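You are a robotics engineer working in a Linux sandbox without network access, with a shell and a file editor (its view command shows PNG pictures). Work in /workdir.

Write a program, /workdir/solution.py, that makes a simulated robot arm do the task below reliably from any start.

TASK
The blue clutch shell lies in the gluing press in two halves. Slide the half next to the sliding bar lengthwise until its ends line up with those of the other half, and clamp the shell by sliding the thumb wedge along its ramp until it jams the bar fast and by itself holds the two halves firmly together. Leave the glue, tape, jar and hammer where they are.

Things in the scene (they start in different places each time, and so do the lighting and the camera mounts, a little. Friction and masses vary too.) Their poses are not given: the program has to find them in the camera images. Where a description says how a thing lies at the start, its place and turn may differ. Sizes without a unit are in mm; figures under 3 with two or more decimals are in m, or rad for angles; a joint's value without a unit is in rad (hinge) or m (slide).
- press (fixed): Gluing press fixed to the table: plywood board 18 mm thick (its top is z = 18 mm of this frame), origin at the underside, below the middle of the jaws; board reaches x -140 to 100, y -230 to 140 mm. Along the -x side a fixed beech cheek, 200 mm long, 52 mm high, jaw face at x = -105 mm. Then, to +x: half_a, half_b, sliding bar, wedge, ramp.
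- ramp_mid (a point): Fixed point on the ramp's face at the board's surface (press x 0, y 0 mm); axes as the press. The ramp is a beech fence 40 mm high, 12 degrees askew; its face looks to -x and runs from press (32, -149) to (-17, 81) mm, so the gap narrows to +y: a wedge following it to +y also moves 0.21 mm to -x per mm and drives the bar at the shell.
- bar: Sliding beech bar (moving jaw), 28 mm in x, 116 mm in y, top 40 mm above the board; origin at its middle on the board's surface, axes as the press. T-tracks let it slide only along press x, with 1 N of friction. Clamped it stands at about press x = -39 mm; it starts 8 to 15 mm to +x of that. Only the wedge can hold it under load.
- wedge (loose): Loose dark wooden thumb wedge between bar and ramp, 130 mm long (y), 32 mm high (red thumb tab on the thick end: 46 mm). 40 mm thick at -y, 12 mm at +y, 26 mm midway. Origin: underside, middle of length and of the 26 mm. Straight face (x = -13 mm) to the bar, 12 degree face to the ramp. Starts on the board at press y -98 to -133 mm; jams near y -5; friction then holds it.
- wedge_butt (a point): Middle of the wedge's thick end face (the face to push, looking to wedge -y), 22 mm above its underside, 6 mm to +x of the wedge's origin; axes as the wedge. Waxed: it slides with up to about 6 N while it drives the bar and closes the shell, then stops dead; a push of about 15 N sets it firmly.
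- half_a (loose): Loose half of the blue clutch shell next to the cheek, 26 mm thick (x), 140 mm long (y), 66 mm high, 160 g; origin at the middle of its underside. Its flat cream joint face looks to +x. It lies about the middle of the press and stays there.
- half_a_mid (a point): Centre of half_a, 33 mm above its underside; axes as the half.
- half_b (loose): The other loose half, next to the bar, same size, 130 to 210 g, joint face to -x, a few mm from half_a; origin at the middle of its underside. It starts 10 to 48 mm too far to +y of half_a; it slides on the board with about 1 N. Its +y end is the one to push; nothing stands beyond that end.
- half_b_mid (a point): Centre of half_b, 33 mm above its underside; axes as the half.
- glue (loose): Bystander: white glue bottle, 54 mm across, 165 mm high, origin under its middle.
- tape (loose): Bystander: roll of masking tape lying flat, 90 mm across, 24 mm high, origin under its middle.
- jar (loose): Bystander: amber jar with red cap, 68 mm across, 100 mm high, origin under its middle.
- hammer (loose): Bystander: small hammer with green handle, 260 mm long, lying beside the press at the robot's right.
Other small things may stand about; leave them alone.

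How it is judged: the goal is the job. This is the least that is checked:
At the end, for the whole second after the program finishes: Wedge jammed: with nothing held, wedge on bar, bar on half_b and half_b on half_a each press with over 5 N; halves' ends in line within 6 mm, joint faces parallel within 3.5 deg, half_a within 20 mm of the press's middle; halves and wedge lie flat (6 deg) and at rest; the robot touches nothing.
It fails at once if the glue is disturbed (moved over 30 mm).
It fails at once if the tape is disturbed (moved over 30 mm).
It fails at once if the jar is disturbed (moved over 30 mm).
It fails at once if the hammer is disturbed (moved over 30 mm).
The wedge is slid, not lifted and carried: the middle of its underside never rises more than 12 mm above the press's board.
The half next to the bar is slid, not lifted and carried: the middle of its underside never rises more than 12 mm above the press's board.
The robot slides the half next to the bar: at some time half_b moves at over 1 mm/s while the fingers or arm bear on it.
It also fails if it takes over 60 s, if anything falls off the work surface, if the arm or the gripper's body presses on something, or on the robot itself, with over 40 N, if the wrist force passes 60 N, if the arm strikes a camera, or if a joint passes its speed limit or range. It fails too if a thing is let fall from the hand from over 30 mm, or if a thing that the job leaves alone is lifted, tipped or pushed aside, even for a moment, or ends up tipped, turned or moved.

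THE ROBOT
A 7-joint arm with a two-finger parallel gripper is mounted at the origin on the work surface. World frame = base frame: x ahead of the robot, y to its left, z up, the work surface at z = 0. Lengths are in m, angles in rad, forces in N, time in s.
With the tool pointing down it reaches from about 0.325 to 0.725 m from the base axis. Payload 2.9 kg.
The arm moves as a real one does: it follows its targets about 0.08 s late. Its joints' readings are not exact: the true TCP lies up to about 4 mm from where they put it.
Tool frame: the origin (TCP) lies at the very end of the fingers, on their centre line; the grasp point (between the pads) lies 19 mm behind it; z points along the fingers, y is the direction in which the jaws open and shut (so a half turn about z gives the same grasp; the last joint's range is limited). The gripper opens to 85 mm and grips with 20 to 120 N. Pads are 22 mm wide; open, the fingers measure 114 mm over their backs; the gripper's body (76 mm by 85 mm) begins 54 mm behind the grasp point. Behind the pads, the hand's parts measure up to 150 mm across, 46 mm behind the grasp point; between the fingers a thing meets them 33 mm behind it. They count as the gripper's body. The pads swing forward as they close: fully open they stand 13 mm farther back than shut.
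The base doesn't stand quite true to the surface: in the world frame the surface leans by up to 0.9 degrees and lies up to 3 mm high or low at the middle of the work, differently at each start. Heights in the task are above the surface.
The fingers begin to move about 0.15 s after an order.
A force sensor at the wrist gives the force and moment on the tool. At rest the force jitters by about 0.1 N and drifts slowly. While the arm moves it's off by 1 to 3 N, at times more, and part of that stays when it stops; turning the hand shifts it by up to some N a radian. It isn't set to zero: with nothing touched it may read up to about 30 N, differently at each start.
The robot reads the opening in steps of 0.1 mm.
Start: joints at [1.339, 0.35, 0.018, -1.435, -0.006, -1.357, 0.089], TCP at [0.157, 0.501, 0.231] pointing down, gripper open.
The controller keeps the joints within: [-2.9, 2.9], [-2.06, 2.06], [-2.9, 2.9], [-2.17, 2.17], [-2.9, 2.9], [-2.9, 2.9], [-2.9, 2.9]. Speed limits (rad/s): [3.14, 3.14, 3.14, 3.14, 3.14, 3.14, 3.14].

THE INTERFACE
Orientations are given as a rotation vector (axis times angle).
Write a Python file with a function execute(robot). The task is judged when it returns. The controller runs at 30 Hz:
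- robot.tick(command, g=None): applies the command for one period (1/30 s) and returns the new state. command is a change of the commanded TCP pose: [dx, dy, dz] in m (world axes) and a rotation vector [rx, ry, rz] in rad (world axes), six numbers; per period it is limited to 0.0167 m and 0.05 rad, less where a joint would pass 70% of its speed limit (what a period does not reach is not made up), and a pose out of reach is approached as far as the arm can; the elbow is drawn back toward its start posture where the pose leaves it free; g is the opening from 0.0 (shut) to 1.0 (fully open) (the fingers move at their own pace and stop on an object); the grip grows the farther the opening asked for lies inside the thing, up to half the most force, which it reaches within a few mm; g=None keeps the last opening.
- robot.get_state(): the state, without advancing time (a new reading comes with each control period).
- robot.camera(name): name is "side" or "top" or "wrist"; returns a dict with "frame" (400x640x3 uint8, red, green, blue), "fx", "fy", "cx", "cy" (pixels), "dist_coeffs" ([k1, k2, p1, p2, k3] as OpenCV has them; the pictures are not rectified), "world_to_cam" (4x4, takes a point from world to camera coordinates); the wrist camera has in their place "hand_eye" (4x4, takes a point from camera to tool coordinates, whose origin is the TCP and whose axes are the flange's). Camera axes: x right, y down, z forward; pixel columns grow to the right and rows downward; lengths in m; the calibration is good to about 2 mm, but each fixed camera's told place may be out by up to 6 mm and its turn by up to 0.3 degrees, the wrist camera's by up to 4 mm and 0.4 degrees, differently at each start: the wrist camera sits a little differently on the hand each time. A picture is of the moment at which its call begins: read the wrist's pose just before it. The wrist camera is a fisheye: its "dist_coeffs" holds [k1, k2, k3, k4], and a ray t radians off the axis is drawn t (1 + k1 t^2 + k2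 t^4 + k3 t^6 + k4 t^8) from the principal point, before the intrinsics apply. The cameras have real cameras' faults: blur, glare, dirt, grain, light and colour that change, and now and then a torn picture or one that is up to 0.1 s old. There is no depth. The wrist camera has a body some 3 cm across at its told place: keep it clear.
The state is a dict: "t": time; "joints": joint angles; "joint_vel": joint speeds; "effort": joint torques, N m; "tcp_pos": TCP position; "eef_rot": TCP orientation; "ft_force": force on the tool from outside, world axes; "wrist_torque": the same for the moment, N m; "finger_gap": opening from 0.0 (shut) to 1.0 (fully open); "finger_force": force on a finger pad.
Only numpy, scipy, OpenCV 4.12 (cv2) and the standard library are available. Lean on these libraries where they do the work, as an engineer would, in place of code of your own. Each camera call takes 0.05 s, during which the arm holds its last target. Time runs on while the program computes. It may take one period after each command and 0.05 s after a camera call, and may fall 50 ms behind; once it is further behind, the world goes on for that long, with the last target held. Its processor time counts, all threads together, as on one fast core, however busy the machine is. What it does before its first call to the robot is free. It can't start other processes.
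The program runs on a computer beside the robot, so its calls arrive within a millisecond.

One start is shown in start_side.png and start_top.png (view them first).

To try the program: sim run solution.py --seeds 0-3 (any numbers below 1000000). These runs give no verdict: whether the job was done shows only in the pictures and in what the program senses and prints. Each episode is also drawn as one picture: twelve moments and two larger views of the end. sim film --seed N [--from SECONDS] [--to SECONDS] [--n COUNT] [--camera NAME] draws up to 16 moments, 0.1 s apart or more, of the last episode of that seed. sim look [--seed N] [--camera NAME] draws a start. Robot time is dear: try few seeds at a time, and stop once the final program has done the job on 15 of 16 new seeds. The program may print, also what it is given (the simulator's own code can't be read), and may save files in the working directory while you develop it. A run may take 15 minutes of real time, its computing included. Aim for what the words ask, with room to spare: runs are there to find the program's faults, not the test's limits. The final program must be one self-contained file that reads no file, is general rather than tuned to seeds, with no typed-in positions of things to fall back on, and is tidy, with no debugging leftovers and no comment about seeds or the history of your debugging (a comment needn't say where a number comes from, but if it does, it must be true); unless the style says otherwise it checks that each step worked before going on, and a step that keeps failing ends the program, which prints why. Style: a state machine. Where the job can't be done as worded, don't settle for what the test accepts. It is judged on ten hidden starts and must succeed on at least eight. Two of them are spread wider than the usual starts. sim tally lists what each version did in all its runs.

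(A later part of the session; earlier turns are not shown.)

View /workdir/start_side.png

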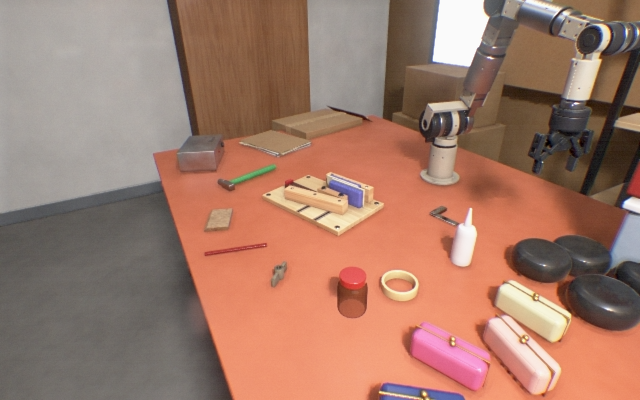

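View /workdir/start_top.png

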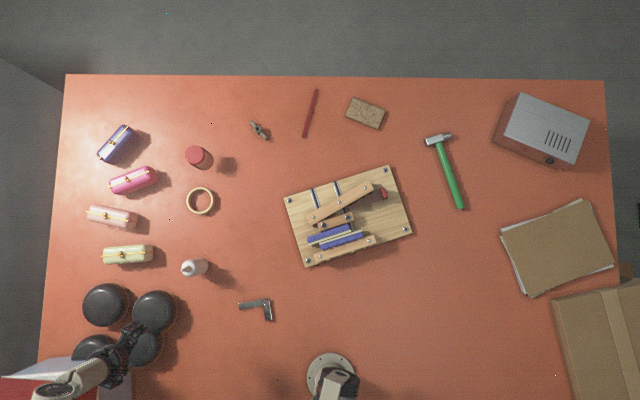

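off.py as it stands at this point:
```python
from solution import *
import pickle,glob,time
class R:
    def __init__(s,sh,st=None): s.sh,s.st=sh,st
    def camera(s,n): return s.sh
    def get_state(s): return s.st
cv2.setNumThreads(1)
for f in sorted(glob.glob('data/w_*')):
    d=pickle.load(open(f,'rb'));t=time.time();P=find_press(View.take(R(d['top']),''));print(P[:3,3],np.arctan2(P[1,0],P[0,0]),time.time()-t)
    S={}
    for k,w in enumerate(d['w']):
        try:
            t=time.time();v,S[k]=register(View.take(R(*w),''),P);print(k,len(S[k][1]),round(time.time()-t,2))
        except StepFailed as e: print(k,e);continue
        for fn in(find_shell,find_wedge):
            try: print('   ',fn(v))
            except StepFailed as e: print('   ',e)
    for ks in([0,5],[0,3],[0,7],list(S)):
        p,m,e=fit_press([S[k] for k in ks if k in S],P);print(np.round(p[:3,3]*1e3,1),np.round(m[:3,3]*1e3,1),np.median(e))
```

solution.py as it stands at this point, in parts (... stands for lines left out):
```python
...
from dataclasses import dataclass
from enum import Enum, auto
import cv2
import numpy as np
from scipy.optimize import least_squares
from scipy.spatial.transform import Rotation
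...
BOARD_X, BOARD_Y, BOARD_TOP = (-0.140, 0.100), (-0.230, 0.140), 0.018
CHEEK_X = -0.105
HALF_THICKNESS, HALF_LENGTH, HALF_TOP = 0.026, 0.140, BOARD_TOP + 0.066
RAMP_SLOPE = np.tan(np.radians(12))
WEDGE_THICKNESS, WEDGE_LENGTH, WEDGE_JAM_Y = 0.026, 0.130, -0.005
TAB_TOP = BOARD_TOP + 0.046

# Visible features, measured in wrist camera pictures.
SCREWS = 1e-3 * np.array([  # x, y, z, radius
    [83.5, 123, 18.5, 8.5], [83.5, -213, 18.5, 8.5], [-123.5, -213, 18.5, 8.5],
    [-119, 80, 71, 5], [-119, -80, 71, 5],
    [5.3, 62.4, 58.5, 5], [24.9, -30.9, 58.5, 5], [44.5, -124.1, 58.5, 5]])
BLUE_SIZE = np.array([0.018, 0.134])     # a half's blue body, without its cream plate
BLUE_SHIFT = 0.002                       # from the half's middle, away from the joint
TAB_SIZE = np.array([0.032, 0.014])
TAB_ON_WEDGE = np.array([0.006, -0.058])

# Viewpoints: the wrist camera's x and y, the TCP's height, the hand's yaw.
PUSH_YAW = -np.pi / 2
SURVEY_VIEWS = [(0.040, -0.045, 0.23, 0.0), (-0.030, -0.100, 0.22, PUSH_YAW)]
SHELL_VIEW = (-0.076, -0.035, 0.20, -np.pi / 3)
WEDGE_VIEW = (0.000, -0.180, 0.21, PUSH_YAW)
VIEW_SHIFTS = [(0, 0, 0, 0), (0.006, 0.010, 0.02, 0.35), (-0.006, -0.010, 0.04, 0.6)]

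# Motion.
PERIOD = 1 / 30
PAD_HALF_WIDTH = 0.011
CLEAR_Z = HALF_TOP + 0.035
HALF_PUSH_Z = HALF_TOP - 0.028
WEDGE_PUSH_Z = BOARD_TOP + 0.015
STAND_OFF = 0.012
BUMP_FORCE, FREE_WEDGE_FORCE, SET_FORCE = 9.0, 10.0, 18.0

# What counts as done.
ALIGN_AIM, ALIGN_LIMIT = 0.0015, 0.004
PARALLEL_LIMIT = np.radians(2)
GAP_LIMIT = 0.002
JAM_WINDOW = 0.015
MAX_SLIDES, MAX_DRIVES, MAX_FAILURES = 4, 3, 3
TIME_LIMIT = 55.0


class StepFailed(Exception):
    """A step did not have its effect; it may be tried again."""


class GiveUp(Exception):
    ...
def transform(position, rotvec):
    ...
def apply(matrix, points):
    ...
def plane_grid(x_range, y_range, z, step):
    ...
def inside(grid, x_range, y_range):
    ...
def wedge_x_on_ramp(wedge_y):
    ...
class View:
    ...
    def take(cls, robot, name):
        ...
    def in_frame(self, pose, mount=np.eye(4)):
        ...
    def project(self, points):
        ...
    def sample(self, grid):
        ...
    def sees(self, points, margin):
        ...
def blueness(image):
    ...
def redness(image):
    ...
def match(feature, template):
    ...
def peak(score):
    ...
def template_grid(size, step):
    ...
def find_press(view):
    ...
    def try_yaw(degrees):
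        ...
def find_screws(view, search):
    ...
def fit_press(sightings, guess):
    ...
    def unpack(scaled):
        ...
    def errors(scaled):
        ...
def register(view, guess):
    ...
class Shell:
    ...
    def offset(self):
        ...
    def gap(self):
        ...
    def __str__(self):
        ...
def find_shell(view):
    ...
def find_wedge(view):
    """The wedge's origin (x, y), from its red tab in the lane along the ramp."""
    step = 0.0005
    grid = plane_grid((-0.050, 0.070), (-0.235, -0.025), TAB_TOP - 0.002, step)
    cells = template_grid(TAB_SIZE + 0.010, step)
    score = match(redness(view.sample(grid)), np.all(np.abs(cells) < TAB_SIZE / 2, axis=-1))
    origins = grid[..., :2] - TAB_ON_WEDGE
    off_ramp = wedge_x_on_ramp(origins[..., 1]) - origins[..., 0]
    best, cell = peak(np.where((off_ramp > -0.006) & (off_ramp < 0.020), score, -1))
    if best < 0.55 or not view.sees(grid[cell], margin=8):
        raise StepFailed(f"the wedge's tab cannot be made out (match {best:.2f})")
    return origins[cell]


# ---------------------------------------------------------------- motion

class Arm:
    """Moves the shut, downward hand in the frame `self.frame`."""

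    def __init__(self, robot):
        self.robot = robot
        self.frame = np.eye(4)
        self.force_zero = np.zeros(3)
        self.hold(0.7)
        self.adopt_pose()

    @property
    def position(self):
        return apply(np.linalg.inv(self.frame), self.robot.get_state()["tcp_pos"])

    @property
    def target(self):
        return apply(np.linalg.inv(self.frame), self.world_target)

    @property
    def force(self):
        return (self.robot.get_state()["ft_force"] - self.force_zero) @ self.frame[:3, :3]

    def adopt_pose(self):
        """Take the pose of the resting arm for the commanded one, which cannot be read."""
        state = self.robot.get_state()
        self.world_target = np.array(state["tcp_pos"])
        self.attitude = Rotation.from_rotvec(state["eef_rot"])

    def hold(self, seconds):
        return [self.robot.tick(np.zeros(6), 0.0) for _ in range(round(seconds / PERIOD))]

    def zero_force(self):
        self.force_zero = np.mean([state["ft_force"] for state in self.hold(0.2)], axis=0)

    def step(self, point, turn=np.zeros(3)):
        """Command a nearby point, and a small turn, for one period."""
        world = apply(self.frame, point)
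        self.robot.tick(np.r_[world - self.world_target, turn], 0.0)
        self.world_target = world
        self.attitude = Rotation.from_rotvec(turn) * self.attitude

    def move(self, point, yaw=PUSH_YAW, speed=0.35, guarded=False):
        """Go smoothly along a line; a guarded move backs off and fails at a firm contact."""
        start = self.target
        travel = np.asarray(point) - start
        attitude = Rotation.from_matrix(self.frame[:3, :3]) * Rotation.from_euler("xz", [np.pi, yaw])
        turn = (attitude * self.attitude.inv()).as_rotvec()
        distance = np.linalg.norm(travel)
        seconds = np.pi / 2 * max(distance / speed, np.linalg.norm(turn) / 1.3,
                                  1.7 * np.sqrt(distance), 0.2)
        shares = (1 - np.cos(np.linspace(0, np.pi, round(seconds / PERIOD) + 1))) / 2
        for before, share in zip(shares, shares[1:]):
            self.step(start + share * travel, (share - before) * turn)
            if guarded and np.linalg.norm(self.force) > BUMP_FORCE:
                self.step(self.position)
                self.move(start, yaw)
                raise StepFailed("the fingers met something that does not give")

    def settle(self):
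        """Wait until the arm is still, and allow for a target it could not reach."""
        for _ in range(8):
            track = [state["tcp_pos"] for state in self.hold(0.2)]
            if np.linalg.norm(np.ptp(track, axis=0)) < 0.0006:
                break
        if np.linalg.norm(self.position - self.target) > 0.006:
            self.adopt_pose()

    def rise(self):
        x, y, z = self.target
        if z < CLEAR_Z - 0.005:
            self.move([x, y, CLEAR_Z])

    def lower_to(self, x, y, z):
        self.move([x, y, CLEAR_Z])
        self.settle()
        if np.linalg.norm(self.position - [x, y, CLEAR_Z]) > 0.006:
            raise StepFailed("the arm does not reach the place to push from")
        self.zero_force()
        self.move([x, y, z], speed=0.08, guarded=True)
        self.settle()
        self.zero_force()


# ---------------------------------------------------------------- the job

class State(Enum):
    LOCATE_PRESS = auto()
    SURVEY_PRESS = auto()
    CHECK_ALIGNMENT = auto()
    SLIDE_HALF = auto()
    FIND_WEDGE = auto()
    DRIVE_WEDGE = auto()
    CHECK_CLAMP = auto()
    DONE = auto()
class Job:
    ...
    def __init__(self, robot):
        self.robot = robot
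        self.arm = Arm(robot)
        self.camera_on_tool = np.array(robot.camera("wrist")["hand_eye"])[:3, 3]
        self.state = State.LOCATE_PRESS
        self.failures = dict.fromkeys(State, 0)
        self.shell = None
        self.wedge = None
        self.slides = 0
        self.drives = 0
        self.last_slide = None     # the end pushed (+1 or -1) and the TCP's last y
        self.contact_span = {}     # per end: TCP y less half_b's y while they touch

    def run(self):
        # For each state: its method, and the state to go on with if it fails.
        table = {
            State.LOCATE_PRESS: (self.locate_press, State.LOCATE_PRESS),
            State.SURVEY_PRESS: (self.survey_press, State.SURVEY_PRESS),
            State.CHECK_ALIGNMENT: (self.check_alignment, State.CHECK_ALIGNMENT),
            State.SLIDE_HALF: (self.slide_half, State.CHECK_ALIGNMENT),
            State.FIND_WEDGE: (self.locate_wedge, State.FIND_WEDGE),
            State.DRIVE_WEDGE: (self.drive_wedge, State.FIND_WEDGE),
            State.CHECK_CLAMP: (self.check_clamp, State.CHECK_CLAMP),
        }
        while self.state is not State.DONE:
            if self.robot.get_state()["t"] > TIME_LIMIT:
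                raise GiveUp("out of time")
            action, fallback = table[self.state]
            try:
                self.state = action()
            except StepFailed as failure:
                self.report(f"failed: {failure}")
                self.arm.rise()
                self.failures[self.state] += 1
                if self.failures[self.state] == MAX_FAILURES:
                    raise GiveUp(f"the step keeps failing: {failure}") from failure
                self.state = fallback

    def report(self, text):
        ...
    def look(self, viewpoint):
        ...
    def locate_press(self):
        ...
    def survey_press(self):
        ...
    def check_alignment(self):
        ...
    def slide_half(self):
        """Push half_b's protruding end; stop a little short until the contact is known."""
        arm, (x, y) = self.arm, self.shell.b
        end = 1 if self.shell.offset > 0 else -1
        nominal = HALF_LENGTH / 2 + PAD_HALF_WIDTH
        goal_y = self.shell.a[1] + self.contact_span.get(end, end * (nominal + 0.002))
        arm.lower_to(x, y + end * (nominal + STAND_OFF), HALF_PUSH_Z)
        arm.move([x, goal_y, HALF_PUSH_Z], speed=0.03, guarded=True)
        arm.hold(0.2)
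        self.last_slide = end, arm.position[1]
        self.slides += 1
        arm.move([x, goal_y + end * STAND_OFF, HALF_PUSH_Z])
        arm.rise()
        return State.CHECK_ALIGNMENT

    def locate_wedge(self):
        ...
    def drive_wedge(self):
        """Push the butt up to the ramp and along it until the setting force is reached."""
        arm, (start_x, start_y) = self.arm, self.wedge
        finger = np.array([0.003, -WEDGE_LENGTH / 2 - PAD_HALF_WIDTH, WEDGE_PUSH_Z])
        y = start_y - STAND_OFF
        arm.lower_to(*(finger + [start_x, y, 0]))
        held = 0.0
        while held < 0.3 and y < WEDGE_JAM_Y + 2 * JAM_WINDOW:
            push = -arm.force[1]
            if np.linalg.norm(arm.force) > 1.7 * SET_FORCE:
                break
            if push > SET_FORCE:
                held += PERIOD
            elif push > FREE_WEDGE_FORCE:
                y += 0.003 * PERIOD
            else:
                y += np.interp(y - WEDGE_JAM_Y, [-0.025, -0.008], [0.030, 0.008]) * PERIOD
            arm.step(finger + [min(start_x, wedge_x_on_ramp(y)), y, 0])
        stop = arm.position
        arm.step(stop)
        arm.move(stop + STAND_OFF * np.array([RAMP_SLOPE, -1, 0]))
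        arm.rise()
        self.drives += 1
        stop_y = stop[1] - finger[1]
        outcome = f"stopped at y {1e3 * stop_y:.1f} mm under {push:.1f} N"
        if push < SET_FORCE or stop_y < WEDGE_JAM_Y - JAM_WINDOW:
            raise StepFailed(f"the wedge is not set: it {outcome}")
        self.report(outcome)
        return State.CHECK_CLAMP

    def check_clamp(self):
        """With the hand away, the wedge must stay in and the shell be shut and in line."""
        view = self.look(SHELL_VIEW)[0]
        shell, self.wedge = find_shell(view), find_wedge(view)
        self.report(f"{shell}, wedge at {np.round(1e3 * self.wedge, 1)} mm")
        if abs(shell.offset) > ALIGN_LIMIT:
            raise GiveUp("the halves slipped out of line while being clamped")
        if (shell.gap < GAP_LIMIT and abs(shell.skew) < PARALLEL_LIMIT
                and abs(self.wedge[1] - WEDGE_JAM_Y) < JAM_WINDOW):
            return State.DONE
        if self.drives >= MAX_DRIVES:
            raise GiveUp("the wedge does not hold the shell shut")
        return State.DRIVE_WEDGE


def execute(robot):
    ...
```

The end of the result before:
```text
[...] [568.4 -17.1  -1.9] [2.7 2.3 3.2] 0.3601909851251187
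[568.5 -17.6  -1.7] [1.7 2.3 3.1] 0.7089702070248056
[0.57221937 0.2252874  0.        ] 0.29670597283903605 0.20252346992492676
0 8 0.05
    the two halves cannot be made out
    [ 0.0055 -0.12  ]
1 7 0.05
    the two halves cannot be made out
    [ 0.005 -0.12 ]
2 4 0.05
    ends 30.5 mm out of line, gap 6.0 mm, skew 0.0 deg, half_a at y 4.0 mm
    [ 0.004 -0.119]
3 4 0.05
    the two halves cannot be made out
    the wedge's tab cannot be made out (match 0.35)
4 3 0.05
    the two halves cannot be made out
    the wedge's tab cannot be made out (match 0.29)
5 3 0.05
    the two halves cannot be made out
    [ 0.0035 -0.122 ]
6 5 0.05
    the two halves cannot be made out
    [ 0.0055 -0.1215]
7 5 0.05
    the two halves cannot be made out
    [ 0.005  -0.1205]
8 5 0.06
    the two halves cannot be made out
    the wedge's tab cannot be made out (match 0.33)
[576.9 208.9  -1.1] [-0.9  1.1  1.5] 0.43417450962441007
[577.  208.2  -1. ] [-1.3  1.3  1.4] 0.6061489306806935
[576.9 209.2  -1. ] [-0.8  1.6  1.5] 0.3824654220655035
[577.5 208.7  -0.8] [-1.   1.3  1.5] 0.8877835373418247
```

```bash
cd /workdir; cat solution.py tail.py > dev.py; sim run dev.py --seeds 2-3
```

```text
seed 2: ran (40.38 s, 0.17 s of it while the program computed)
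  peaks (forces smoothed over 0.04 s; joint_speed as a share of its limit): {'wrist_N': 19.22, 'joint_speed': 0.39}
  printed:
      7.6 s SURVEY_PRESS: press at [ 0.569 -0.018 -0.002], turned -16.8 deg
      9.1 s CHECK_ALIGNMENT: ends 33.2 mm out of line, gap 5.8 mm, skew 0.4 deg, half_a at y -4.5 mm
     18.1 s CHECK_ALIGNMENT: ends 0.2 mm out of line, gap 5.7 mm, skew 0.0 deg, half_a at y -4.5 mm
     20.6 s FIND_WEDGE: wedge at [   6. -119.] mm
     34.1 s DRIVE_WEDGE: stopped at y -4.2 mm under 18.4 N
     36.4 s CHECK_CLAMP: failed: the wedge's tab cannot be made out (match 0.64)
     38.0 s CHECK_CLAMP: failed: the wedge's tab cannot be made out (match 0.45)
     39.1 s CHECK_CLAMP: failed: the wedge's tab cannot be made out (match 0.56)
     39.1 s CHECK_CLAMP: giving up: the step keeps failing: the wedge's tab cannot be made out (match 0.56)
    data/r_569_-18.pkl
seed 3: ran (40.72 s, 0.28 s of it while the program computed)
  peaks (forces smoothed over 0.04 s; joint_speed as a share of its limit): {'wrist_N': 20.22, 'joint_speed': 0.4}
  printed:
      8.0 s SURVEY_PRESS: press at [ 0.554 -0.053 -0.002], turned 3.1 deg
      9.6 s CHECK_ALIGNMENT: ends 25.7 mm out of line, gap 5.1 mm, skew -0.2 deg, half_a at y -0.7 mm
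     18.1 s CHECK_ALIGNMENT: ends 0.3 mm out of line, gap 5.8 mm, skew 0.3 deg, half_a at y -1.0 mm
     20.6 s FIND_WEDGE: wedge at [   4.5 -108. ] mm
     33.8 s DRIVE_WEDGE: stopped at y -4.1 mm under 18.2 N
     36.2 s CHECK_CLAMP: failed: the wedge's tab cannot be made out (match 0.57)
     37.6 s CHECK_CLAMP: failed: the wedge's tab cannot be made out (match 0.38)
     39.3 s CHECK_CLAMP: failed: the wedge's tab cannot be made out (match 0.49)
     39.3 s CHECK_CLAMP: giving up: the step keeps failing: the wedge's tab cannot be made out (match 0.49)
    data/r_554_-53.pkl
seed 2 drawn, picture: /workdir/pics/film_6_2.png
seed 3 drawn, picture: /workdir/pics/film_6_3.png
2 run
```

```bash
cd /workdir; cat > show.py <<'E'
import sys,pickle
from solution import *
d=pickle.load(open(sys.argv[1],'rb'))
im=[v['image'].astype(np.uint8)[...,::-1] for n,v,f in d['v']][1:]
while len(im)%3: im.append(im[0]*0)
cv2.imwrite('z.png',np.vstack([np.hstack(im[i:i+3]) for i in range(0,len(im),3)]))
F=d['f'];Fi=np.linalg.inv(F);c=d['s'][20][1]['tcp_pos'].copy();f0=d['s'][20][1]['ft_force']
if len(sys.argv)>2:
  for i,(cm,s,n) in enumerate(d['s']):
    c=c+cm[:3]
    if (n in('SLIDE_HALF','DRIVE_WEDGE','') ) and i%6==0:
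        p=apply(Fi,s['tcp_pos']);print('%.1f'%s['t'],n[:2],np.round(p*1e3,1),np.round((apply(Fi,c)-p)*1e3,1),np.round((s['ft_force']-f0)@F[:3,:3],1))
E
python3 show.py data/r_569_-18.pkl 1
```

View /workdir/z.png

View /workdir/pics/film_6_2.png

```text
0.0  [-546.1  379.1  231.6] [-0.   0.   0.1] [-0.4 -0.4  0.1]
0.2  [-546.1  379.1  231.6] [0. 0. 0.] [-0.2 -0.3 -0.2]
0.4  [-546.1  379.1  231.6] [0. 0. 0.] [-0.2 -0.2 -0. ]
0.6  [-546.1  379.1  231.6] [0. 0. 0.] [-0.1  0.   0. ]
9.3 SL [-97.3  33.9 198.6] [ 1.2  7.3 -6.8] [-0.4 -0.4  0.4]
9.5 SL [-88.1  47.8 180.5] [  2.9  17.  -10.2] [ 0.  -0.1  0.8]
9.7 SL [-74.6  75.  155.2] [  2.5  18.5 -10.7] [ 0.5 -0.5  0.1]
9.9 SL [-64.5 104.4 132. ] [ 2.3 11.  -7.2] [ 0.1 -0.  -0.6]
10.1 SL [-58.4 116.9 121. ] [-0.9  4.8 -2. ] [-0.2 -0.2  0.2]
10.3 SL [-58.1 120.8 120.3] [-1.2  1.  -1.3] [-0.4 -0.7  0.1]
10.5 SL [-58.5 122.5 119.5] [-0.7 -0.8 -0.5] [-0.7  0.1 -0. ]
10.7 SL [-57.5 121.9 119.3] [-1.7 -0.2 -0.3] [-0.3  0.1 -0.1]
10.9 SL [-56.9 121.8 119. ] [-2.4 -0.1 -0. ] [-0.6 -0.2  0.3]
11.1 SL [-56.5 121.9 118.7] [-2.8 -0.2  0.3] [-0.1 -0.2  0.3]
11.3 SL [-57.5 121.2 118.2] [-1.8  0.5  0.7] [-0.4 -0.1  0.3]
11.5 SL [-57.4 121.3 116.8] [-1.9  0.5 -3.2] [-0.7 -0.2  0.3]
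11.7 SL [-56.7 121.7 110.4] [-2.5  0.  -8.7] [-0.5 -0.1  0.6]
11.9 SL [-57.3 121.4  93.7] [-2.   0.4 -7.5] [-0.4 -0.3  0.2]
12.1 SL [-57.5 121.2  76.8] [-1.7  0.6 -5.8] [-0.6 -0.3 -0.3]
12.3 SL [-57.6 121.1  63.6] [-1.6  0.6 -3.6] [-0.2 -0.6 -0.1]
12.5 SL [-57.6 121.1  57. ] [-1.6  0.6 -1. ] [ 0.  -0.3 -0.1]
12.7 SL [-57.6 121.1  56.3] [-1.7  0.6 -0.3] [-0.5 -0.3  0.2]
12.9 SL [-57.7 121.1  55.9] [-1.6  0.7  0.1] [-0.4 -0.4  0.1]
13.1 SL [-57.9 120.6  55.4] [-1.4  0.3  0.6] [-0.2 -0.2  0.1]
13.3 SL [-58.2 118.5  54.3] [-1.1 -0.   1.7] [-0.7  0.3  0.4]
13.5 SL [-58.  115.2  54.6] [-1.2 -0.5  1.4] [-0.5 -0.4  0.2]
13.7 SL [-57.7 110.9  55.9] [-1.6 -1.1  0.1] [-0.2  1.2 -0.3]
13.9 SL [-57.7 105.7  56.3] [-1.5 -1.6 -0.3] [-0.2 -0.1 -0.5]
14.1 SL [-57.7  99.9  56.4] [-1.5 -1.8 -0.4] [-0.3  0.  -0.2]
14.3 SL [-57.7  94.2  56.4] [-1.5 -1.8 -0.4] [-0.4  0.3 -0.3]
14.5 SL [-57.8  88.9  56.4] [-1.5 -1.8 -0.4] [-0.5  0.5 -0.4]
14.7 SL [-57.8  84.4  56.4] [-1.4 -1.5 -0.4] [-0.2  0.8 -0.1]
14.9 SL [-57.6  80.3  56.4] [-1.7 -0.4 -0.4] [-0.8  0.3 -0.2]
15.1 SL [-57.5  78.2  56.5] [-1.7  0.4 -0.5] [-0.8  0.3 -0.2]
15.3 SL [-57.4  77.4  56.5] [-1.8  1.1 -0.5] [-0.9  0.4 -0.3]
15.5 SL [-57.4  77.2  56.5] [-1.9  6.3 -0.5] [-0.9  0.1  0.2]
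15.7 SL [-55.7  83.5  58.6] [-3.5  7.1 -2.3] [-0.1 -0.1  0.1]
15.9 SL [-60.1  91.5  62.8] [ 0.9 -1.  10.4] [-1.1  0.4 -0.7]
16.1 SL [-58.6  91.   90.2] [-0.6 -0.5 11.6] [-0.4  0.   0.3]
16.3 SL [-58.8  92.6 114.3] [-0.5 -2.1  4.3] [-0.6 -0.1  0.2]
20.8 DR [  13.4 -112.7  208.2] [-1.1 -4.1 -4.7] [-0.5  0.8  0.7]
21.0 DR [  13.8 -129.9  194.3] [ -2.4 -10.5 -13. ] [0.5 0.1 1.1]
21.2 DR [  12.7 -161.7  166. ] [ -2.4  -9.7 -13.7] [-0.9 -0.3 -0.6]
21.4 DR [  11.5 -190.7  138.6] [ -2.2  -6.4 -10.3] [-1.  -0.2  0.4]
21.6 DR [  10.  -211.8  121.8] [-1.   4.8 -2.8] [-0.6 -2.7 -0.4]
21.8 DR [  10.5 -207.5  119.9] [-1.5  0.5 -0.9] [-0.2 -0.3 -0.1]
22.0 DR [  10.7 -205.   119.1] [-1.7 -2.  -0.1] [-0.2 -0.5  0. ]
22.2 DR [  10.4 -206.4  118.6] [-1.4 -0.6  0.4] [-0.8 -0.5  0.1]
22.4 DR [  10.5 -207.3  118.2] [-1.5  0.3  0.8] [-0.5 -0.2  0.2]
22.6 DR [  10.3 -207.6  117.8] [-1.3  0.6  1.2] [-0.5 -0.4  0. ]
22.8 DR [  10.3 -207.6  117.7] [-1.3  0.6  1.3] [-0.6 -0.6  0.2]
23.0 DR [  10.6 -207.6  117.7] [-1.6  0.6 -1.6] [-1.  -0.1 -0.2]
23.2 DR [  11.3 -207.6  114.6] [-2.3  0.6 -6.8] [-0.7 -0.3  0.8]
23.4 DR [  11.2 -207.6  102.5] [-2.2  0.6 -7.4] [-0.4  0.4  0.3]
23.6 DR [  10.8 -207.6   86.4] [-1.8  0.6 -6.5] [ 0.  -0.2  0.2]
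23.8 DR [  10.7 -207.6   70.1] [-1.7  0.6 -5.9] [-0.8  0.1  0.4]
24.0 DR [  10.6 -207.6   55.1] [-1.6  0.6 -5. ] [-0.5 -0.4  0. ]
24.2 DR [  10.6 -207.6   43.1] [-1.6  0.6 -3.6] [-0.4  0.   0. ]
24.4 DR [  10.6 -207.6   35.6] [-1.6  0.6 -1.8] [-0.5 -0.2  0.1]
24.6 DR [  10.7 -207.6   33.5] [-1.7  0.6 -0.5] [-0.2 -0.1  0.3]
24.8 DR [  10.7 -207.6   33.4] [-1.7  0.6 -0.4] [-0.6 -0.3  0.3]
25.0 DR [  10.5 -207.4   33.1] [-1.5  3.4 -0.1] [-0.2 -0.3  0.1]
25.2 DR [  10.1 -202.4   32.3] [-1.1  4.4  0.7] [-0.4 -0.2 -0.2]
25.4 DR [  10.  -194.8   31.5] [-1.   2.8  1.5] [-0.9 -0.6 -0.1]
25.6 DR [   9.8 -188.9   31.3] [-0.8  2.9  1.7] [-0.4 -0.9  0.3]
25.8 DR [  10.4 -182.6   32.6] [-1.4  2.6  0.4] [ 0.  -0.6  0.1]
26.0 DR [  10.6 -176.7   33.2] [-1.6  2.7 -0.2] [-0.4 -0.6  0.2]
26.2 DR [  10.7 -170.7   33.4] [-1.7  2.7 -0.4] [-0.7 -0.8 -0.3]
26.4 DR [  10.2 -164.9   33.4] [-1.9  2.9 -0.4] [-0.6 -0.7  0.1]
26.6 DR [   8.8 -158.8   33.5] [-1.8  2.8 -0.5] [-0.6 -1.2  0.1]
26.8 DR [   7.5 -152.8   33.5] [-1.8  2.8 -0.5] [-0.3 -1.   0.3]
27.0 DR [   6.3 -146.8   33.4] [-1.9  2.8 -0.4] [-1.1 -1.  -0.1]
27.2 DR [   5.2 -140.8   33.4] [-2.   2.8 -0.4] [-0.4 -0.5  0.2]
27.4 DR [   4.  -134.8   33.4] [-2.1  2.8 -0.4] [-1.  -0.4 -0.4]
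27.6 DR [   2.8 -129.3   33.5] [-2.2  3.3 -0.5] [-0.6 -2.  -0.2]
27.8 DR [   2.2 -126.6   33.5] [-2.8  6.6 -0.5] [-0.2 -0.9  0. ]
28.0 DR [   0.5 -118.8   33.5] [-2.4  4.8 -0.5] [-0.  -1.4 -0.1]
28.2 DR [  -1.1 -111.3   33.6] [-2.1  3.3 -0.6] [-0.6 -2.3  0.4]
28.4 DR [  -2.4 -105.1   33.6] [-2.   2.9 -0.6] [-0.4 -2.4  1.3]
28.6 DR [  -3.5 -100.2   33.5] [-1.9  2.5 -0.5] [-0.3 -2.5  1.6]
28.8 DR [ -4.3 -96.4  33.5] [-1.8  2.1 -0.5] [-0.8 -2.4  1.3]
29.0 DR [ -5.  -93.   33.4] [-1.7  1.4 -0.4] [-1.2 -2.8  1.5]
29.2 DR [ -5.5 -90.6  33.3] [-1.6  1.  -0.3] [-0.7 -2.9  1.2]
29.4 DR [ -5.8 -88.9  33.3] [-1.6  0.9 -0.3] [-1.5 -3.3  1.3]
29.6 DR [ -6.1 -87.7  33.4] [-1.7  1.4 -0.4] [-1.8 -3.6  1.9]
29.8 DR [ -6.4 -86.2  33.4] [-1.7  1.4 -0.4] [-2.1 -3.7  1. ]
30.0 DR [ -6.8 -84.4  33.4] [-1.7  1.3 -0.4] [-2.  -4.2  1. ]
30.2 DR [ -7.1 -82.7  33.4] [-1.7  1.2 -0.4] [-2.1 -3.4  1. ]
30.4 DR [ -7.4 -81.   33.4] [-1.7  1.1 -0.4] [-2.  -3.6  0.9]
30.6 DR [ -7.6 -80.4  33.4] [-1.9  2.  -0.4] [-1.3 -3.9 -0.4]
30.8 DR [ -7.6 -80.4  33.5] [-2.2  3.6 -0.5] [-0.2 -3.8 -1.4]
31.0 DR [ -7.7 -80.4  33.7] [-2.5  5.3 -0.7] [-0.  -4.8 -1.8]
31.2 DR [ -7.8 -80.3  33.8] [-2.8  6.8 -0.8] [ 1.5 -9.1 -2.7]
31.4 DR [ -7.8 -80.3  33.9] [-2.9  7.7 -0.9] [  2.2 -11.7  -2.8]
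31.6 DR [ -7.8 -80.2  33.9] [-3.1  8.3 -0.9] [  2.3 -12.6  -2.7]
31.8 DR [ -7.8 -80.2  33.9] [-3.2  8.8 -0.9] [  2.7 -13.9  -2.9]
32.0 DR [ -7.8 -80.2  33.9] [-3.3  9.4 -0.9] [  2.9 -15.1  -3.1]
32.2 DR [ -7.8 -80.2  33.9] [-3.4 10.  -0.9] [  3.2 -15.9  -2.9]
32.4 DR [ -7.8 -80.2  33.9] [-3.5 10.6 -0.9] [  3.3 -17.1  -3.6]
32.6 DR [ -7.8 -80.2  33.9] [-3.7 11.2 -0.9] [  3.4 -17.8  -4. ]
32.8 DR [ -7.8 -80.2  34. ] [-3.7 11.6 -1. ] [  3.3 -18.6  -4.1]
33.0 DR [ -7.8 -80.2  34. ] [-3.7 11.6 -1. ] [  3.4 -18.7  -4.5]
33.2 DR [ -7.8 -80.2  33.7] [ 1.  -5.   0.2] [-0.3 -3.5 -1.2]
33.4 DR [ -4.9 -83.1  35.9] [-0.4 -9.1 -1.5] [-0.4  0.2 -0.2]
33.6 DR [ -6.  -86.5  40.9] [ 0.8 -5.6 11. ] [-0.7 -0.3 -0.9]
33.8 DR [ -4.6 -88.8  71.3] [-0.7 -3.4 13.8] [-0.6 -0.8 -0.1]
34.0 DR [ -4.  -90.1 103.6] [-1.3 -2.1  9.2] [-0.2 -0.7  0.1]
```

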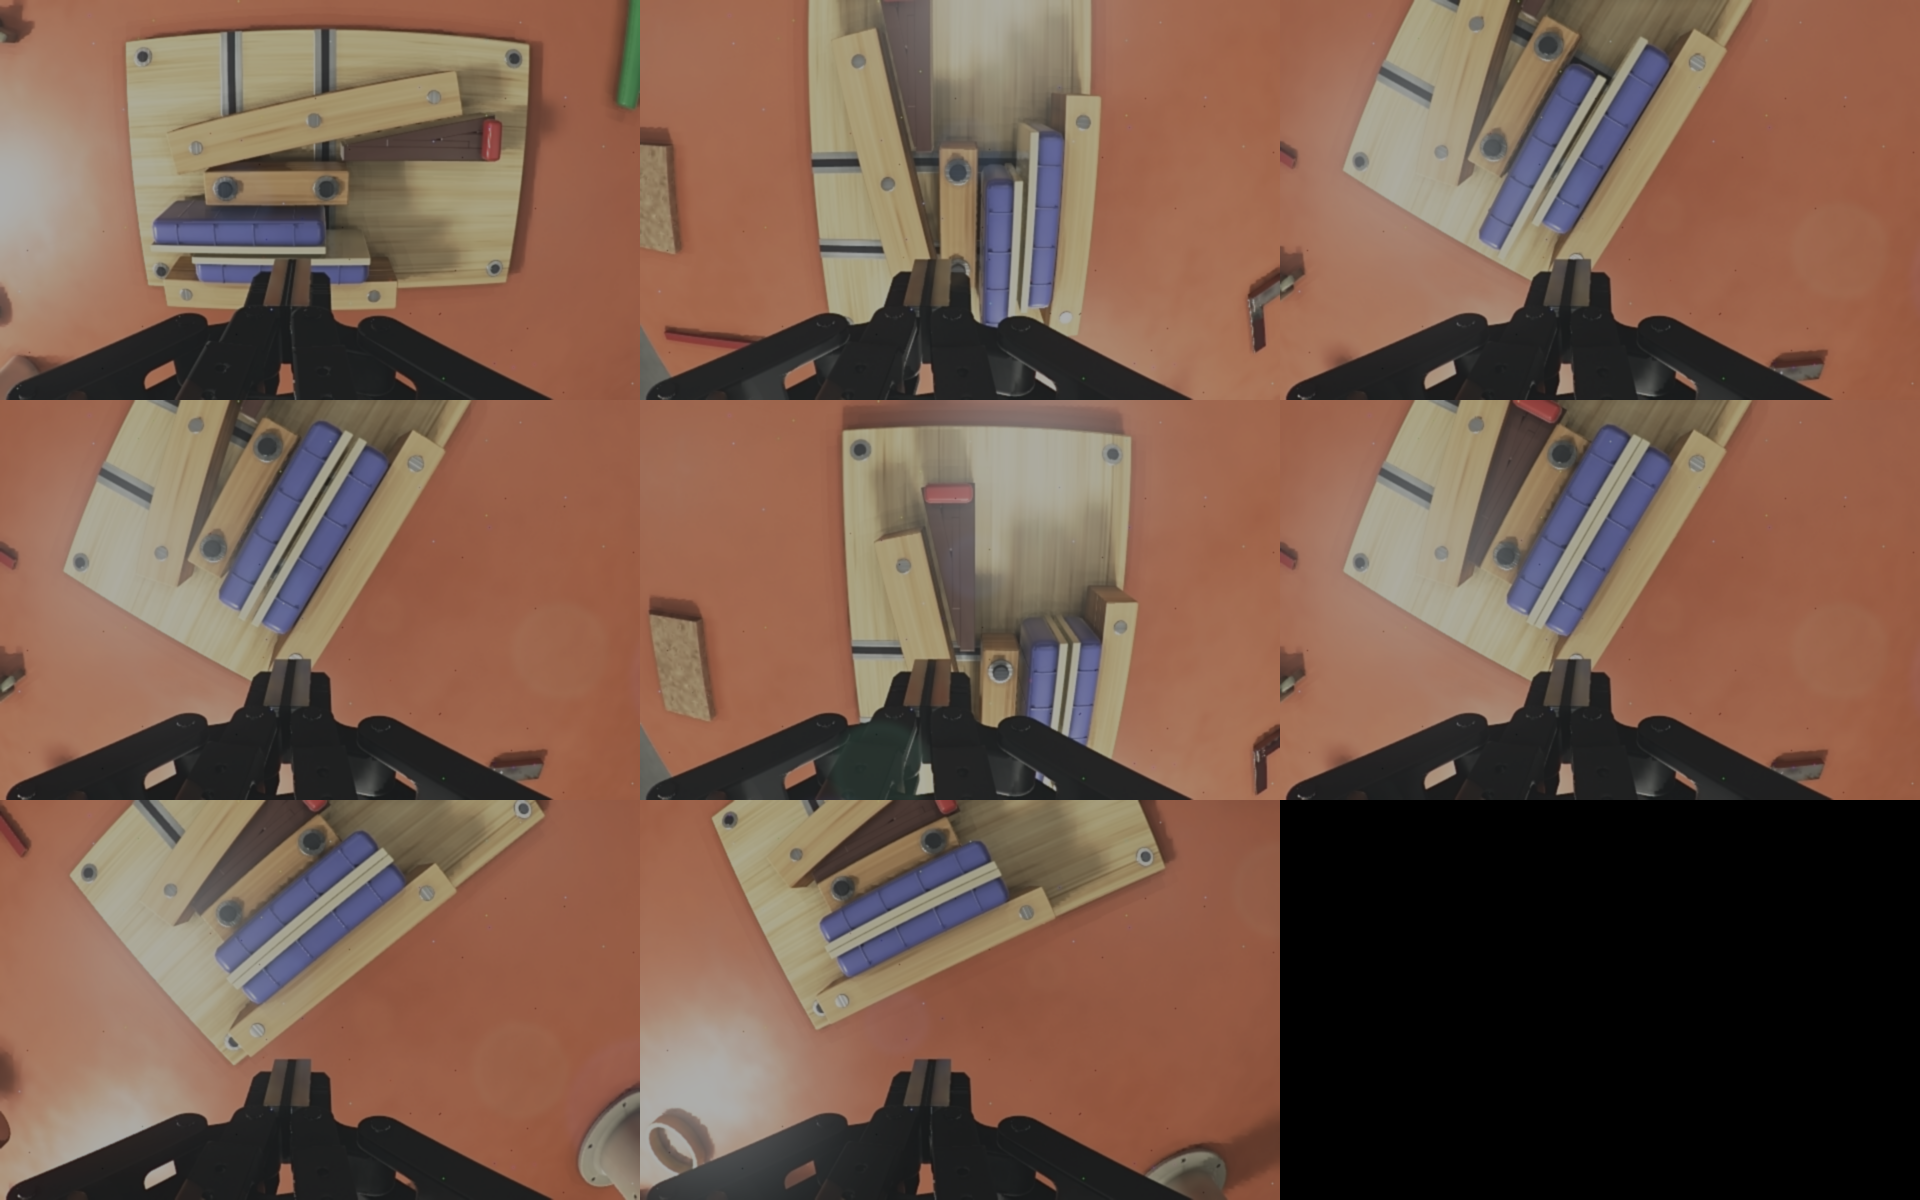

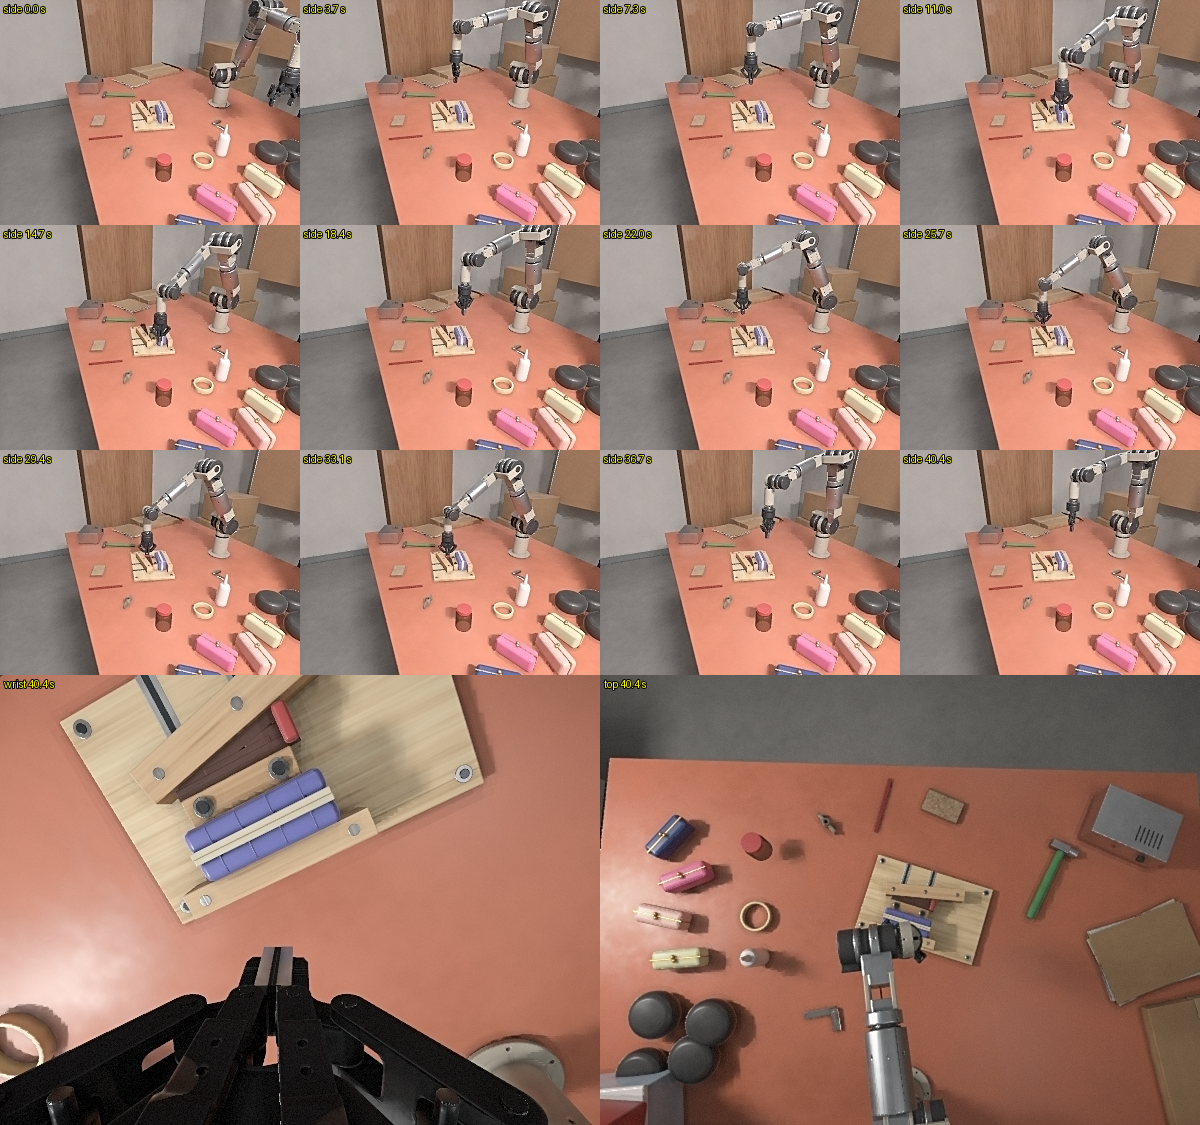

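```bash
cd /workdir; python3 - <<'E'
s=open('solution.py').read()
def rep(a,b):
    global s
    assert s.count(a)==1,a
    s=s.replace(a,b)
rep("SHELL_VIEW = (-0.076, -0.035, 0.20, -np.pi / 3)","SHELL_VIEW = (-0.076, -0.040, 0.21, -np.pi / 3)")
rep("VIEW_SHIFTS = [(0, 0, 0, 0), (0.006, 0.010, 0.02, 0.35), (-0.006, -0.010, 0.04, 0.6)]",
"CLAMP_VIEW = (-0.072, -0.060, 0.22, -1.25)\nVIEW_SHIFTS = [(0, 0, 0, 0), (0.006, 0.006, 0.02, 0.3), (-0.004, -0.010, 0.04, 0.55)]")
rep("(-0.030, -0.100, 0.22, PUSH_YAW)","(-0.010, -0.100, 0.22, PUSH_YAW)")
rep("= 4, 3, 3\nTIME_LIMIT = 55.0","= 3, 3, 3\nLAST_STEP_START = 50.0   # s; a step begun later might not end within the minute")
rep("> TIME_LIMIT","> LAST_STEP_START")
rep("        self.hold(0.7)\n        self.adopt_pose()\n","        self.settle()\n")
rep('''    def adopt_pose(self):
        """Take the pose of the resting arm for the commanded one, which cannot be read."""
        state = self.robot.get_state()
        self.world_target = np.array(state["tcp_pos"])
        self.attitude = Rotation.from_rotvec(state["eef_rot"])

''','')
rep('''        """Wait until the arm is still, and allow for a target it could not reach."""''','''        """Wait until the free arm is still, and count further commands from its pose."""''')
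rep('''        if np.linalg.norm(self.position - self.target) > 0.006:
            self.adopt_pose()
''','''        state = self.robot.get_state()
        self.world_target = np.array(state["tcp_pos"])
        self.attitude = Rotation.from_rotvec(state["eef_rot"])
''')
rep('''; a guarded move backs off and fails at a firm contact."""''',''' while turning to `yaw`."""''')
rep('''            if guarded and np.linalg.norm(self.force) > BUMP_FORCE:
                self.step(self.position)
                self.move(start, yaw)
                raise StepFailed("the fingers met something that does not give")
''','''            if guarded:
                self.guard(start)

    def guard(self, refuge):
        """At a firm contact, go back to `refuge` and fail."""
        if np.linalg.norm(self.force) > BUMP_FORCE:
            self.move(refuge)
            raise StepFailed("the fingers met something that does not give")

    def push_along_y(self, goal_y):
        """Push lightly, slowing down, until the measured TCP reaches `goal_y`."""
        start = self.target
        sense = np.sign(goal_y - start[1])
        while (left := sense * (goal_y - self.position[1])) > 0:
            if sense * (self.target[1] - goal_y) > STAND_OFF:
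                self.move(start)
                raise StepFailed("the arm does not follow the push")
            self.step(self.target + [0, sense * np.clip(2.5 * left, 0.005, 0.035) * PERIOD, 0])
            self.guard(start)
''')
rep("[x, y, CLEAR_Z]) > 0.006","[x, y, CLEAR_Z]) > 0.010")
rep('''speed=0.08, guarded=True)
        self.settle()
        self.zero_force()''','''speed=0.08, guarded=True)
        self.hold(0.2)
        self.guard([x, y, CLEAR_Z])
        self.zero_force()''')
rep('''        arm.move([x, goal_y, HALF_PUSH_Z], speed=0.03, guarded=True)
        arm.hold(0.2)
        self.last_slide = end, arm.position[1]
''','''        arm.push_along_y(goal_y)
        self.last_slide = end, goal_y
''')
rep("(nominal + 0.002)","(nominal + 0.0015)")
rep("y += 0.003 * PERIOD","y += 0.006 * PERIOD")
rep("[0.030, 0.008]","[0.035, 0.014]")
rep("        arm.step(stop)\n        arm.move(stop + STAND_OFF * np.array([RAMP_SLOPE, -1, 0]))\n","        arm.move(stop + STAND_OFF * np.array([RAMP_SLOPE, -1, 0]))\n        arm.hold(0.2)\n")
open('solution.py','w').write(s)
E
cat solution.py tail.py > dev.py; sim run dev.py --seeds 4-7
```

```text
seed 4: ran (37.22 s, 0.28 s of it while the program computed)
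  peaks (forces smoothed over 0.04 s; joint_speed as a share of its limit): {'wrist_N': 18.57, 'joint_speed': 0.4}
  printed:
      8.1 s SURVEY_PRESS: press at [ 0.678  0.037 -0.002], turned -16.9 deg
      9.6 s CHECK_ALIGNMENT: ends 35.0 mm out of line, gap 6.0 mm, skew 0.0 deg, half_a at y 3.0 mm
     19.6 s CHECK_ALIGNMENT: ends 0.2 mm out of line, gap 7.0 mm, skew -0.3 deg, half_a at y 3.0 mm
     22.2 s FIND_WEDGE: wedge at [  6.5 -99. ] mm
     33.4 s DRIVE_WEDGE: stopped at y -4.5 mm under 18.5 N
     35.9 s CHECK_CLAMP: ends 0.0 mm out of line, gap 1.5 mm, skew 0.0 deg, half_a at y 3.0 mm, wedge at [-13.5  -4. ] mm
     35.9 s DONE: the halves are in line and clamped
    data/r_678_37.pkl
seed 5: ran (36.01 s, 0.24 s of it while the program computed)
  peaks (forces smoothed over 0.04 s; joint_speed as a share of its limit): {'wrist_N': 18.81, 'joint_speed': 0.39}
  printed:
      7.0 s SURVEY_PRESS: press at [ 0.526  0.159 -0.002], turned -9.0 deg
      8.7 s CHECK_ALIGNMENT: ends 33.5 mm out of line, gap 7.6 mm, skew 0.4 deg, half_a at y -2.0 mm
     16.8 s CHECK_ALIGNMENT: ends 0.5 mm out of line, gap 8.4 mm, skew -0.4 deg, half_a at y -2.0 mm
     19.3 s FIND_WEDGE: wedge at [   5.5 -102. ] mm
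     29.7 s DRIVE_WEDGE: stopped at y -4.3 mm under 18.6 N
     32.0 s CHECK_CLAMP: failed: the wedge's tab cannot be made out (match 0.60)
     33.4 s CHECK_CLAMP: failed: the wedge's tab cannot be made out (match 0.47)
     34.7 s CHECK_CLAMP: failed: the wedge's tab cannot be made out (match 0.51)
     34.7 s CHECK_CLAMP: giving up: the step keeps failing: the wedge's tab cannot be made out (match 0.51)
    data/r_526_159.pkl
seed 6: ran (47.07 s, 0.35 s of it while the program computed)
  peaks (forces smoothed over 0.04 s; joint_speed as a share of its limit): {'wrist_N': 19.47, 'joint_speed': 0.39}
  printed:
      7.3 s SURVEY_PRESS: press at [0.561 0.124 0.001], turned -5.2 deg
      9.0 s CHECK_ALIGNMENT: ends 15.0 mm out of line, gap 5.9 mm, skew -0.6 deg, half_a at y 1.5 mm
     16.6 s CHECK_ALIGNMENT: ends 0.3 mm out of line, gap 7.0 mm, skew 0.0 deg, half_a at y 1.5 mm
     19.1 s FIND_WEDGE: wedge at [   5.5 -105. ] mm
     30.1 s DRIVE_WEDGE: stopped at y -4.1 mm under 18.7 N
     32.4 s CHECK_CLAMP: ends 0.2 mm out of line, gap 2.2 mm, skew -0.4 deg, half_a at y 1.2 mm, wedge at [-14.   -4.5] mm
     41.1 s DRIVE_WEDGE: stopped at y -4.2 mm under 18.2 N
     43.5 s CHECK_CLAMP: failed: the wedge's tab cannot be made out (match 0.68)
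     44.6 s CHECK_CLAMP: failed: the wedge's tab cannot be made out (match 0.55)
     45.7 s CHECK_CLAMP: failed: the wedge's tab cannot be made out (match 0.61)
     45.7 s CHECK_CLAMP: giving up: the step keeps failing: the wedge's tab cannot be made out (match 0.61)
    data/r_561_124.pkl
seed 7: ran (35.2 s, 0.27 s of it while the program computed)
  peaks (forces smoothed over 0.04 s; joint_speed as a share of its limit): {'wrist_N': 20.06, 'joint_speed': 0.4}
  printed:
      7.8 s SURVEY_PRESS: press at [ 0.635  0.017 -0.   ], turned -11.1 deg
      9.5 s CHECK_ALIGNMENT: ends 29.2 mm out of line, gap 5.7 mm, skew 0.0 deg, half_a at y -6.8 mm
     17.4 s CHECK_ALIGNMENT: ends 0.3 mm out of line, gap 7.0 mm, skew 0.3 deg, half_a at y -6.8 mm
     19.8 s FIND_WEDGE: wedge at [   5.  -115.5] mm
     31.6 s DRIVE_WEDGE: stopped at y -4.2 mm under 18.1 N
     33.9 s CHECK_CLAMP: ends 0.3 mm out of line, gap 1.8 mm, skew 0.0 deg, half_a at y -6.8 mm, wedge at [-13.5  -4. ] mm
     33.9 s DONE: the halves are in line and clamped
    data/r_635_17.pkl
seed 4 drawn, picture: /workdir/pics/film_10_4.png
seed 5 drawn, picture: /workdir/pics/film_10_5.png
seed 6 drawn, picture: /workdir/pics/film_10_6.png
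seed 7 drawn, picture: /workdir/pics/film_10_7.png
4 run
```

```bash
cd /workdir; sed -i 's/view = self.look(SHELL_VIEW)\[0\]/view = self.look(CLAMP_VIEW)[0]/; s/BLUE_SHIFT = 0.002/BLUE_SHIFT = 0.003/; s/TAB_ON_WEDGE = np.array(\[0.006/TAB_ON_WEDGE = np.array([0.005/' solution.py
cat > off.py <<'E'
import solution
from solution import *
import pickle,glob,collections
rng=np.random.default_rng(0)
pk=solution.peak;last=[]
def peak2(s):
    r=pk(s);last.append(r[0]);return r
solution.peak=peak2
mr=cv2.minAreaRect;sz=[]
def mr2(p):
    r=mr(p);sz.append(np.round(np.sort(r[1])*1e3,1).tolist());return r
cv2.minAreaRect=mr2
def deg(im):
    y,x=np.mgrid[:400,:640];im=im*rng.uniform(.85,1.15,3)*rng.uniform(.5,1.3)
    g=rng.uniform(0,.75)*np.exp(-((x-rng.uniform(200,440))**2+(y-rng.uniform(0,260))**2)/2/rng.uniform(25,90)**2)[...,None]
    im=im*(1-g)+g*rng.choice([255,255,40])
    return np.clip(cv2.GaussianBlur(im,(0,0),rng.uniform(.3,1.3))+rng.normal(0,2,im.shape),0,255).astype(np.float32)
def ev(n,v,f):
    if n=='LOCATE_PRESS':
        P=find_press(v);return np.r_[P[:2,3]*1e3,np.degrees(np.arctan2(P[1,0],P[0,0]))]
    l,s=register(v,f)
    if n=='SURVEY_PRESS': return l.project(np.array([0,0,.04]))
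    if n=='FIND_WEDGE': return find_wedge(l)*1e3
    sh=find_shell(l);return np.r_[sh.offset,sh.gap,sh.b]*1e3
E=collections.defaultdict(list);Fa=collections.Counter()
for fn in sorted(glob.glob('data/r_*')):
    d=pickle.load(open(fn,'rb'))
    for n,v,f in d['v']:
        im=v['image'].astype(np.float32);sz.clear();last.clear()
        try:r=ev(n,View(**dict(v,image=im)),f)
        except StepFailed as e: print(fn,n,e);continue
        if n=='LOCATE_PRESS': print('\n',fn,'%.2f'%max(last),np.round(r[:2]-d['f'][:2,3]*1e3),end=' ')
        if n=='FIND_WEDGE':print('%.2f'%last[-1],end=' ')
        if sz: print(sz,end=' ')
        for k in range(10):
            try:E[n].append(abs(ev(n,View(**dict(v,image=deg(im))),f)-r))
            except StepFailed as e:Fa[n,str(e)[:25]]+=1
print()
for n in E: print(n,len(E[n]),np.round(np.percentile(E[n],[90,100],axis=0),1).tolist())
print(Fa)
E
python3 off.py
```

```text

 data/r_526_159.pkl 0.83 [0. 4.] [[21.5, 141.5], [19.9, 136.6], [20.5, 136.0], [19.2, 136.1]] [[21.4, 136.1], [19.5, 137.0]] 0.91 [[18.5, 136.0], [19.0, 137.0]] [[19.2, 136.5], [19.0, 136.5]] [[8.0, 8.5], [19.0, 136.5], [19.5, 137.5]] 
 data/r_554_-53.pkl 0.86 [3. 0.] [[20.3, 136.0], [18.5, 135.5]] [[20.1, 135.5], [19.0, 136.0]] 0.88 [[19.0, 135.5], [18.5, 136.0]] [[19.0, 136.0], [18.5, 136.5]] [[18.5, 136.0], [19.0, 136.5]] 
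 data/r_561_124.pkl 0.86 [1. 6.] [[6.5, 11.0], [20.6, 137.1], [20.5, 137.0]] [[7.5, 9.0], [19.5, 136.5], [20.5, 137.0]] 0.92 [[8.5, 9.0], [20.3, 137.1], [19.0, 137.5]] [[7.5, 7.5], [20.5, 136.5], [19.0, 137.5]] [[19.5, 136.5], [19.0, 137.0]] [[19.5, 137.0], [19.5, 137.5]] 
 data/r_569_-18.pkl 0.84 [11.  5.] [[19.5, 137.5], [19.7, 136.1]] [[19.0, 135.5], [19.5, 136.0]] 0.90 [[19.0, 135.5], [18.5, 136.0]] [[19.0, 135.0], [18.5, 136.0]] [[19.0, 136.0], [18.5, 136.0]] 
 data/r_635_17.pkl 0.82 [2. 3.] [[20.0, 137.0], [20.5, 136.5]] [[19.9, 136.0], [20.0, 136.5]] 0.92 [[19.0, 136.0], [18.5, 136.5]] 
 data/r_678_37.pkl 0.84 [-4.  5.] [[20.0, 136.0], [20.0, 136.0]] [[19.7, 135.6], [20.0, 136.0]] 0.88 [[19.0, 136.0], [19.0, 136.0]] 
LOCATE_PRESS 60 [[1.4, 1.7, 1.0], [4.7, 5.0, 2.0]]
SURVEY_PRESS 118 [[0.2, 0.2], [0.4, 0.3]]
CHECK_ALIGNMENT 115 [[0.5, 0.7, 0.5, 0.5], [1.5, 1.1, 1.1, 2.3]]
FIND_WEDGE 60 [[1.0, 0.5], [1.5, 1.0]]
CHECK_CLAMP 144 [[0.5, 0.5, 0.4, 0.4], [1.5, 0.7, 0.7, 2.5]]
Counter({('CHECK_CLAMP', 'the two halves cannot be '): 6, ('CHECK_ALIGNMENT', 'the two halves cannot be '): 5, ('SURVEY_PRESS', "too few of the press's sc"): 2})
```

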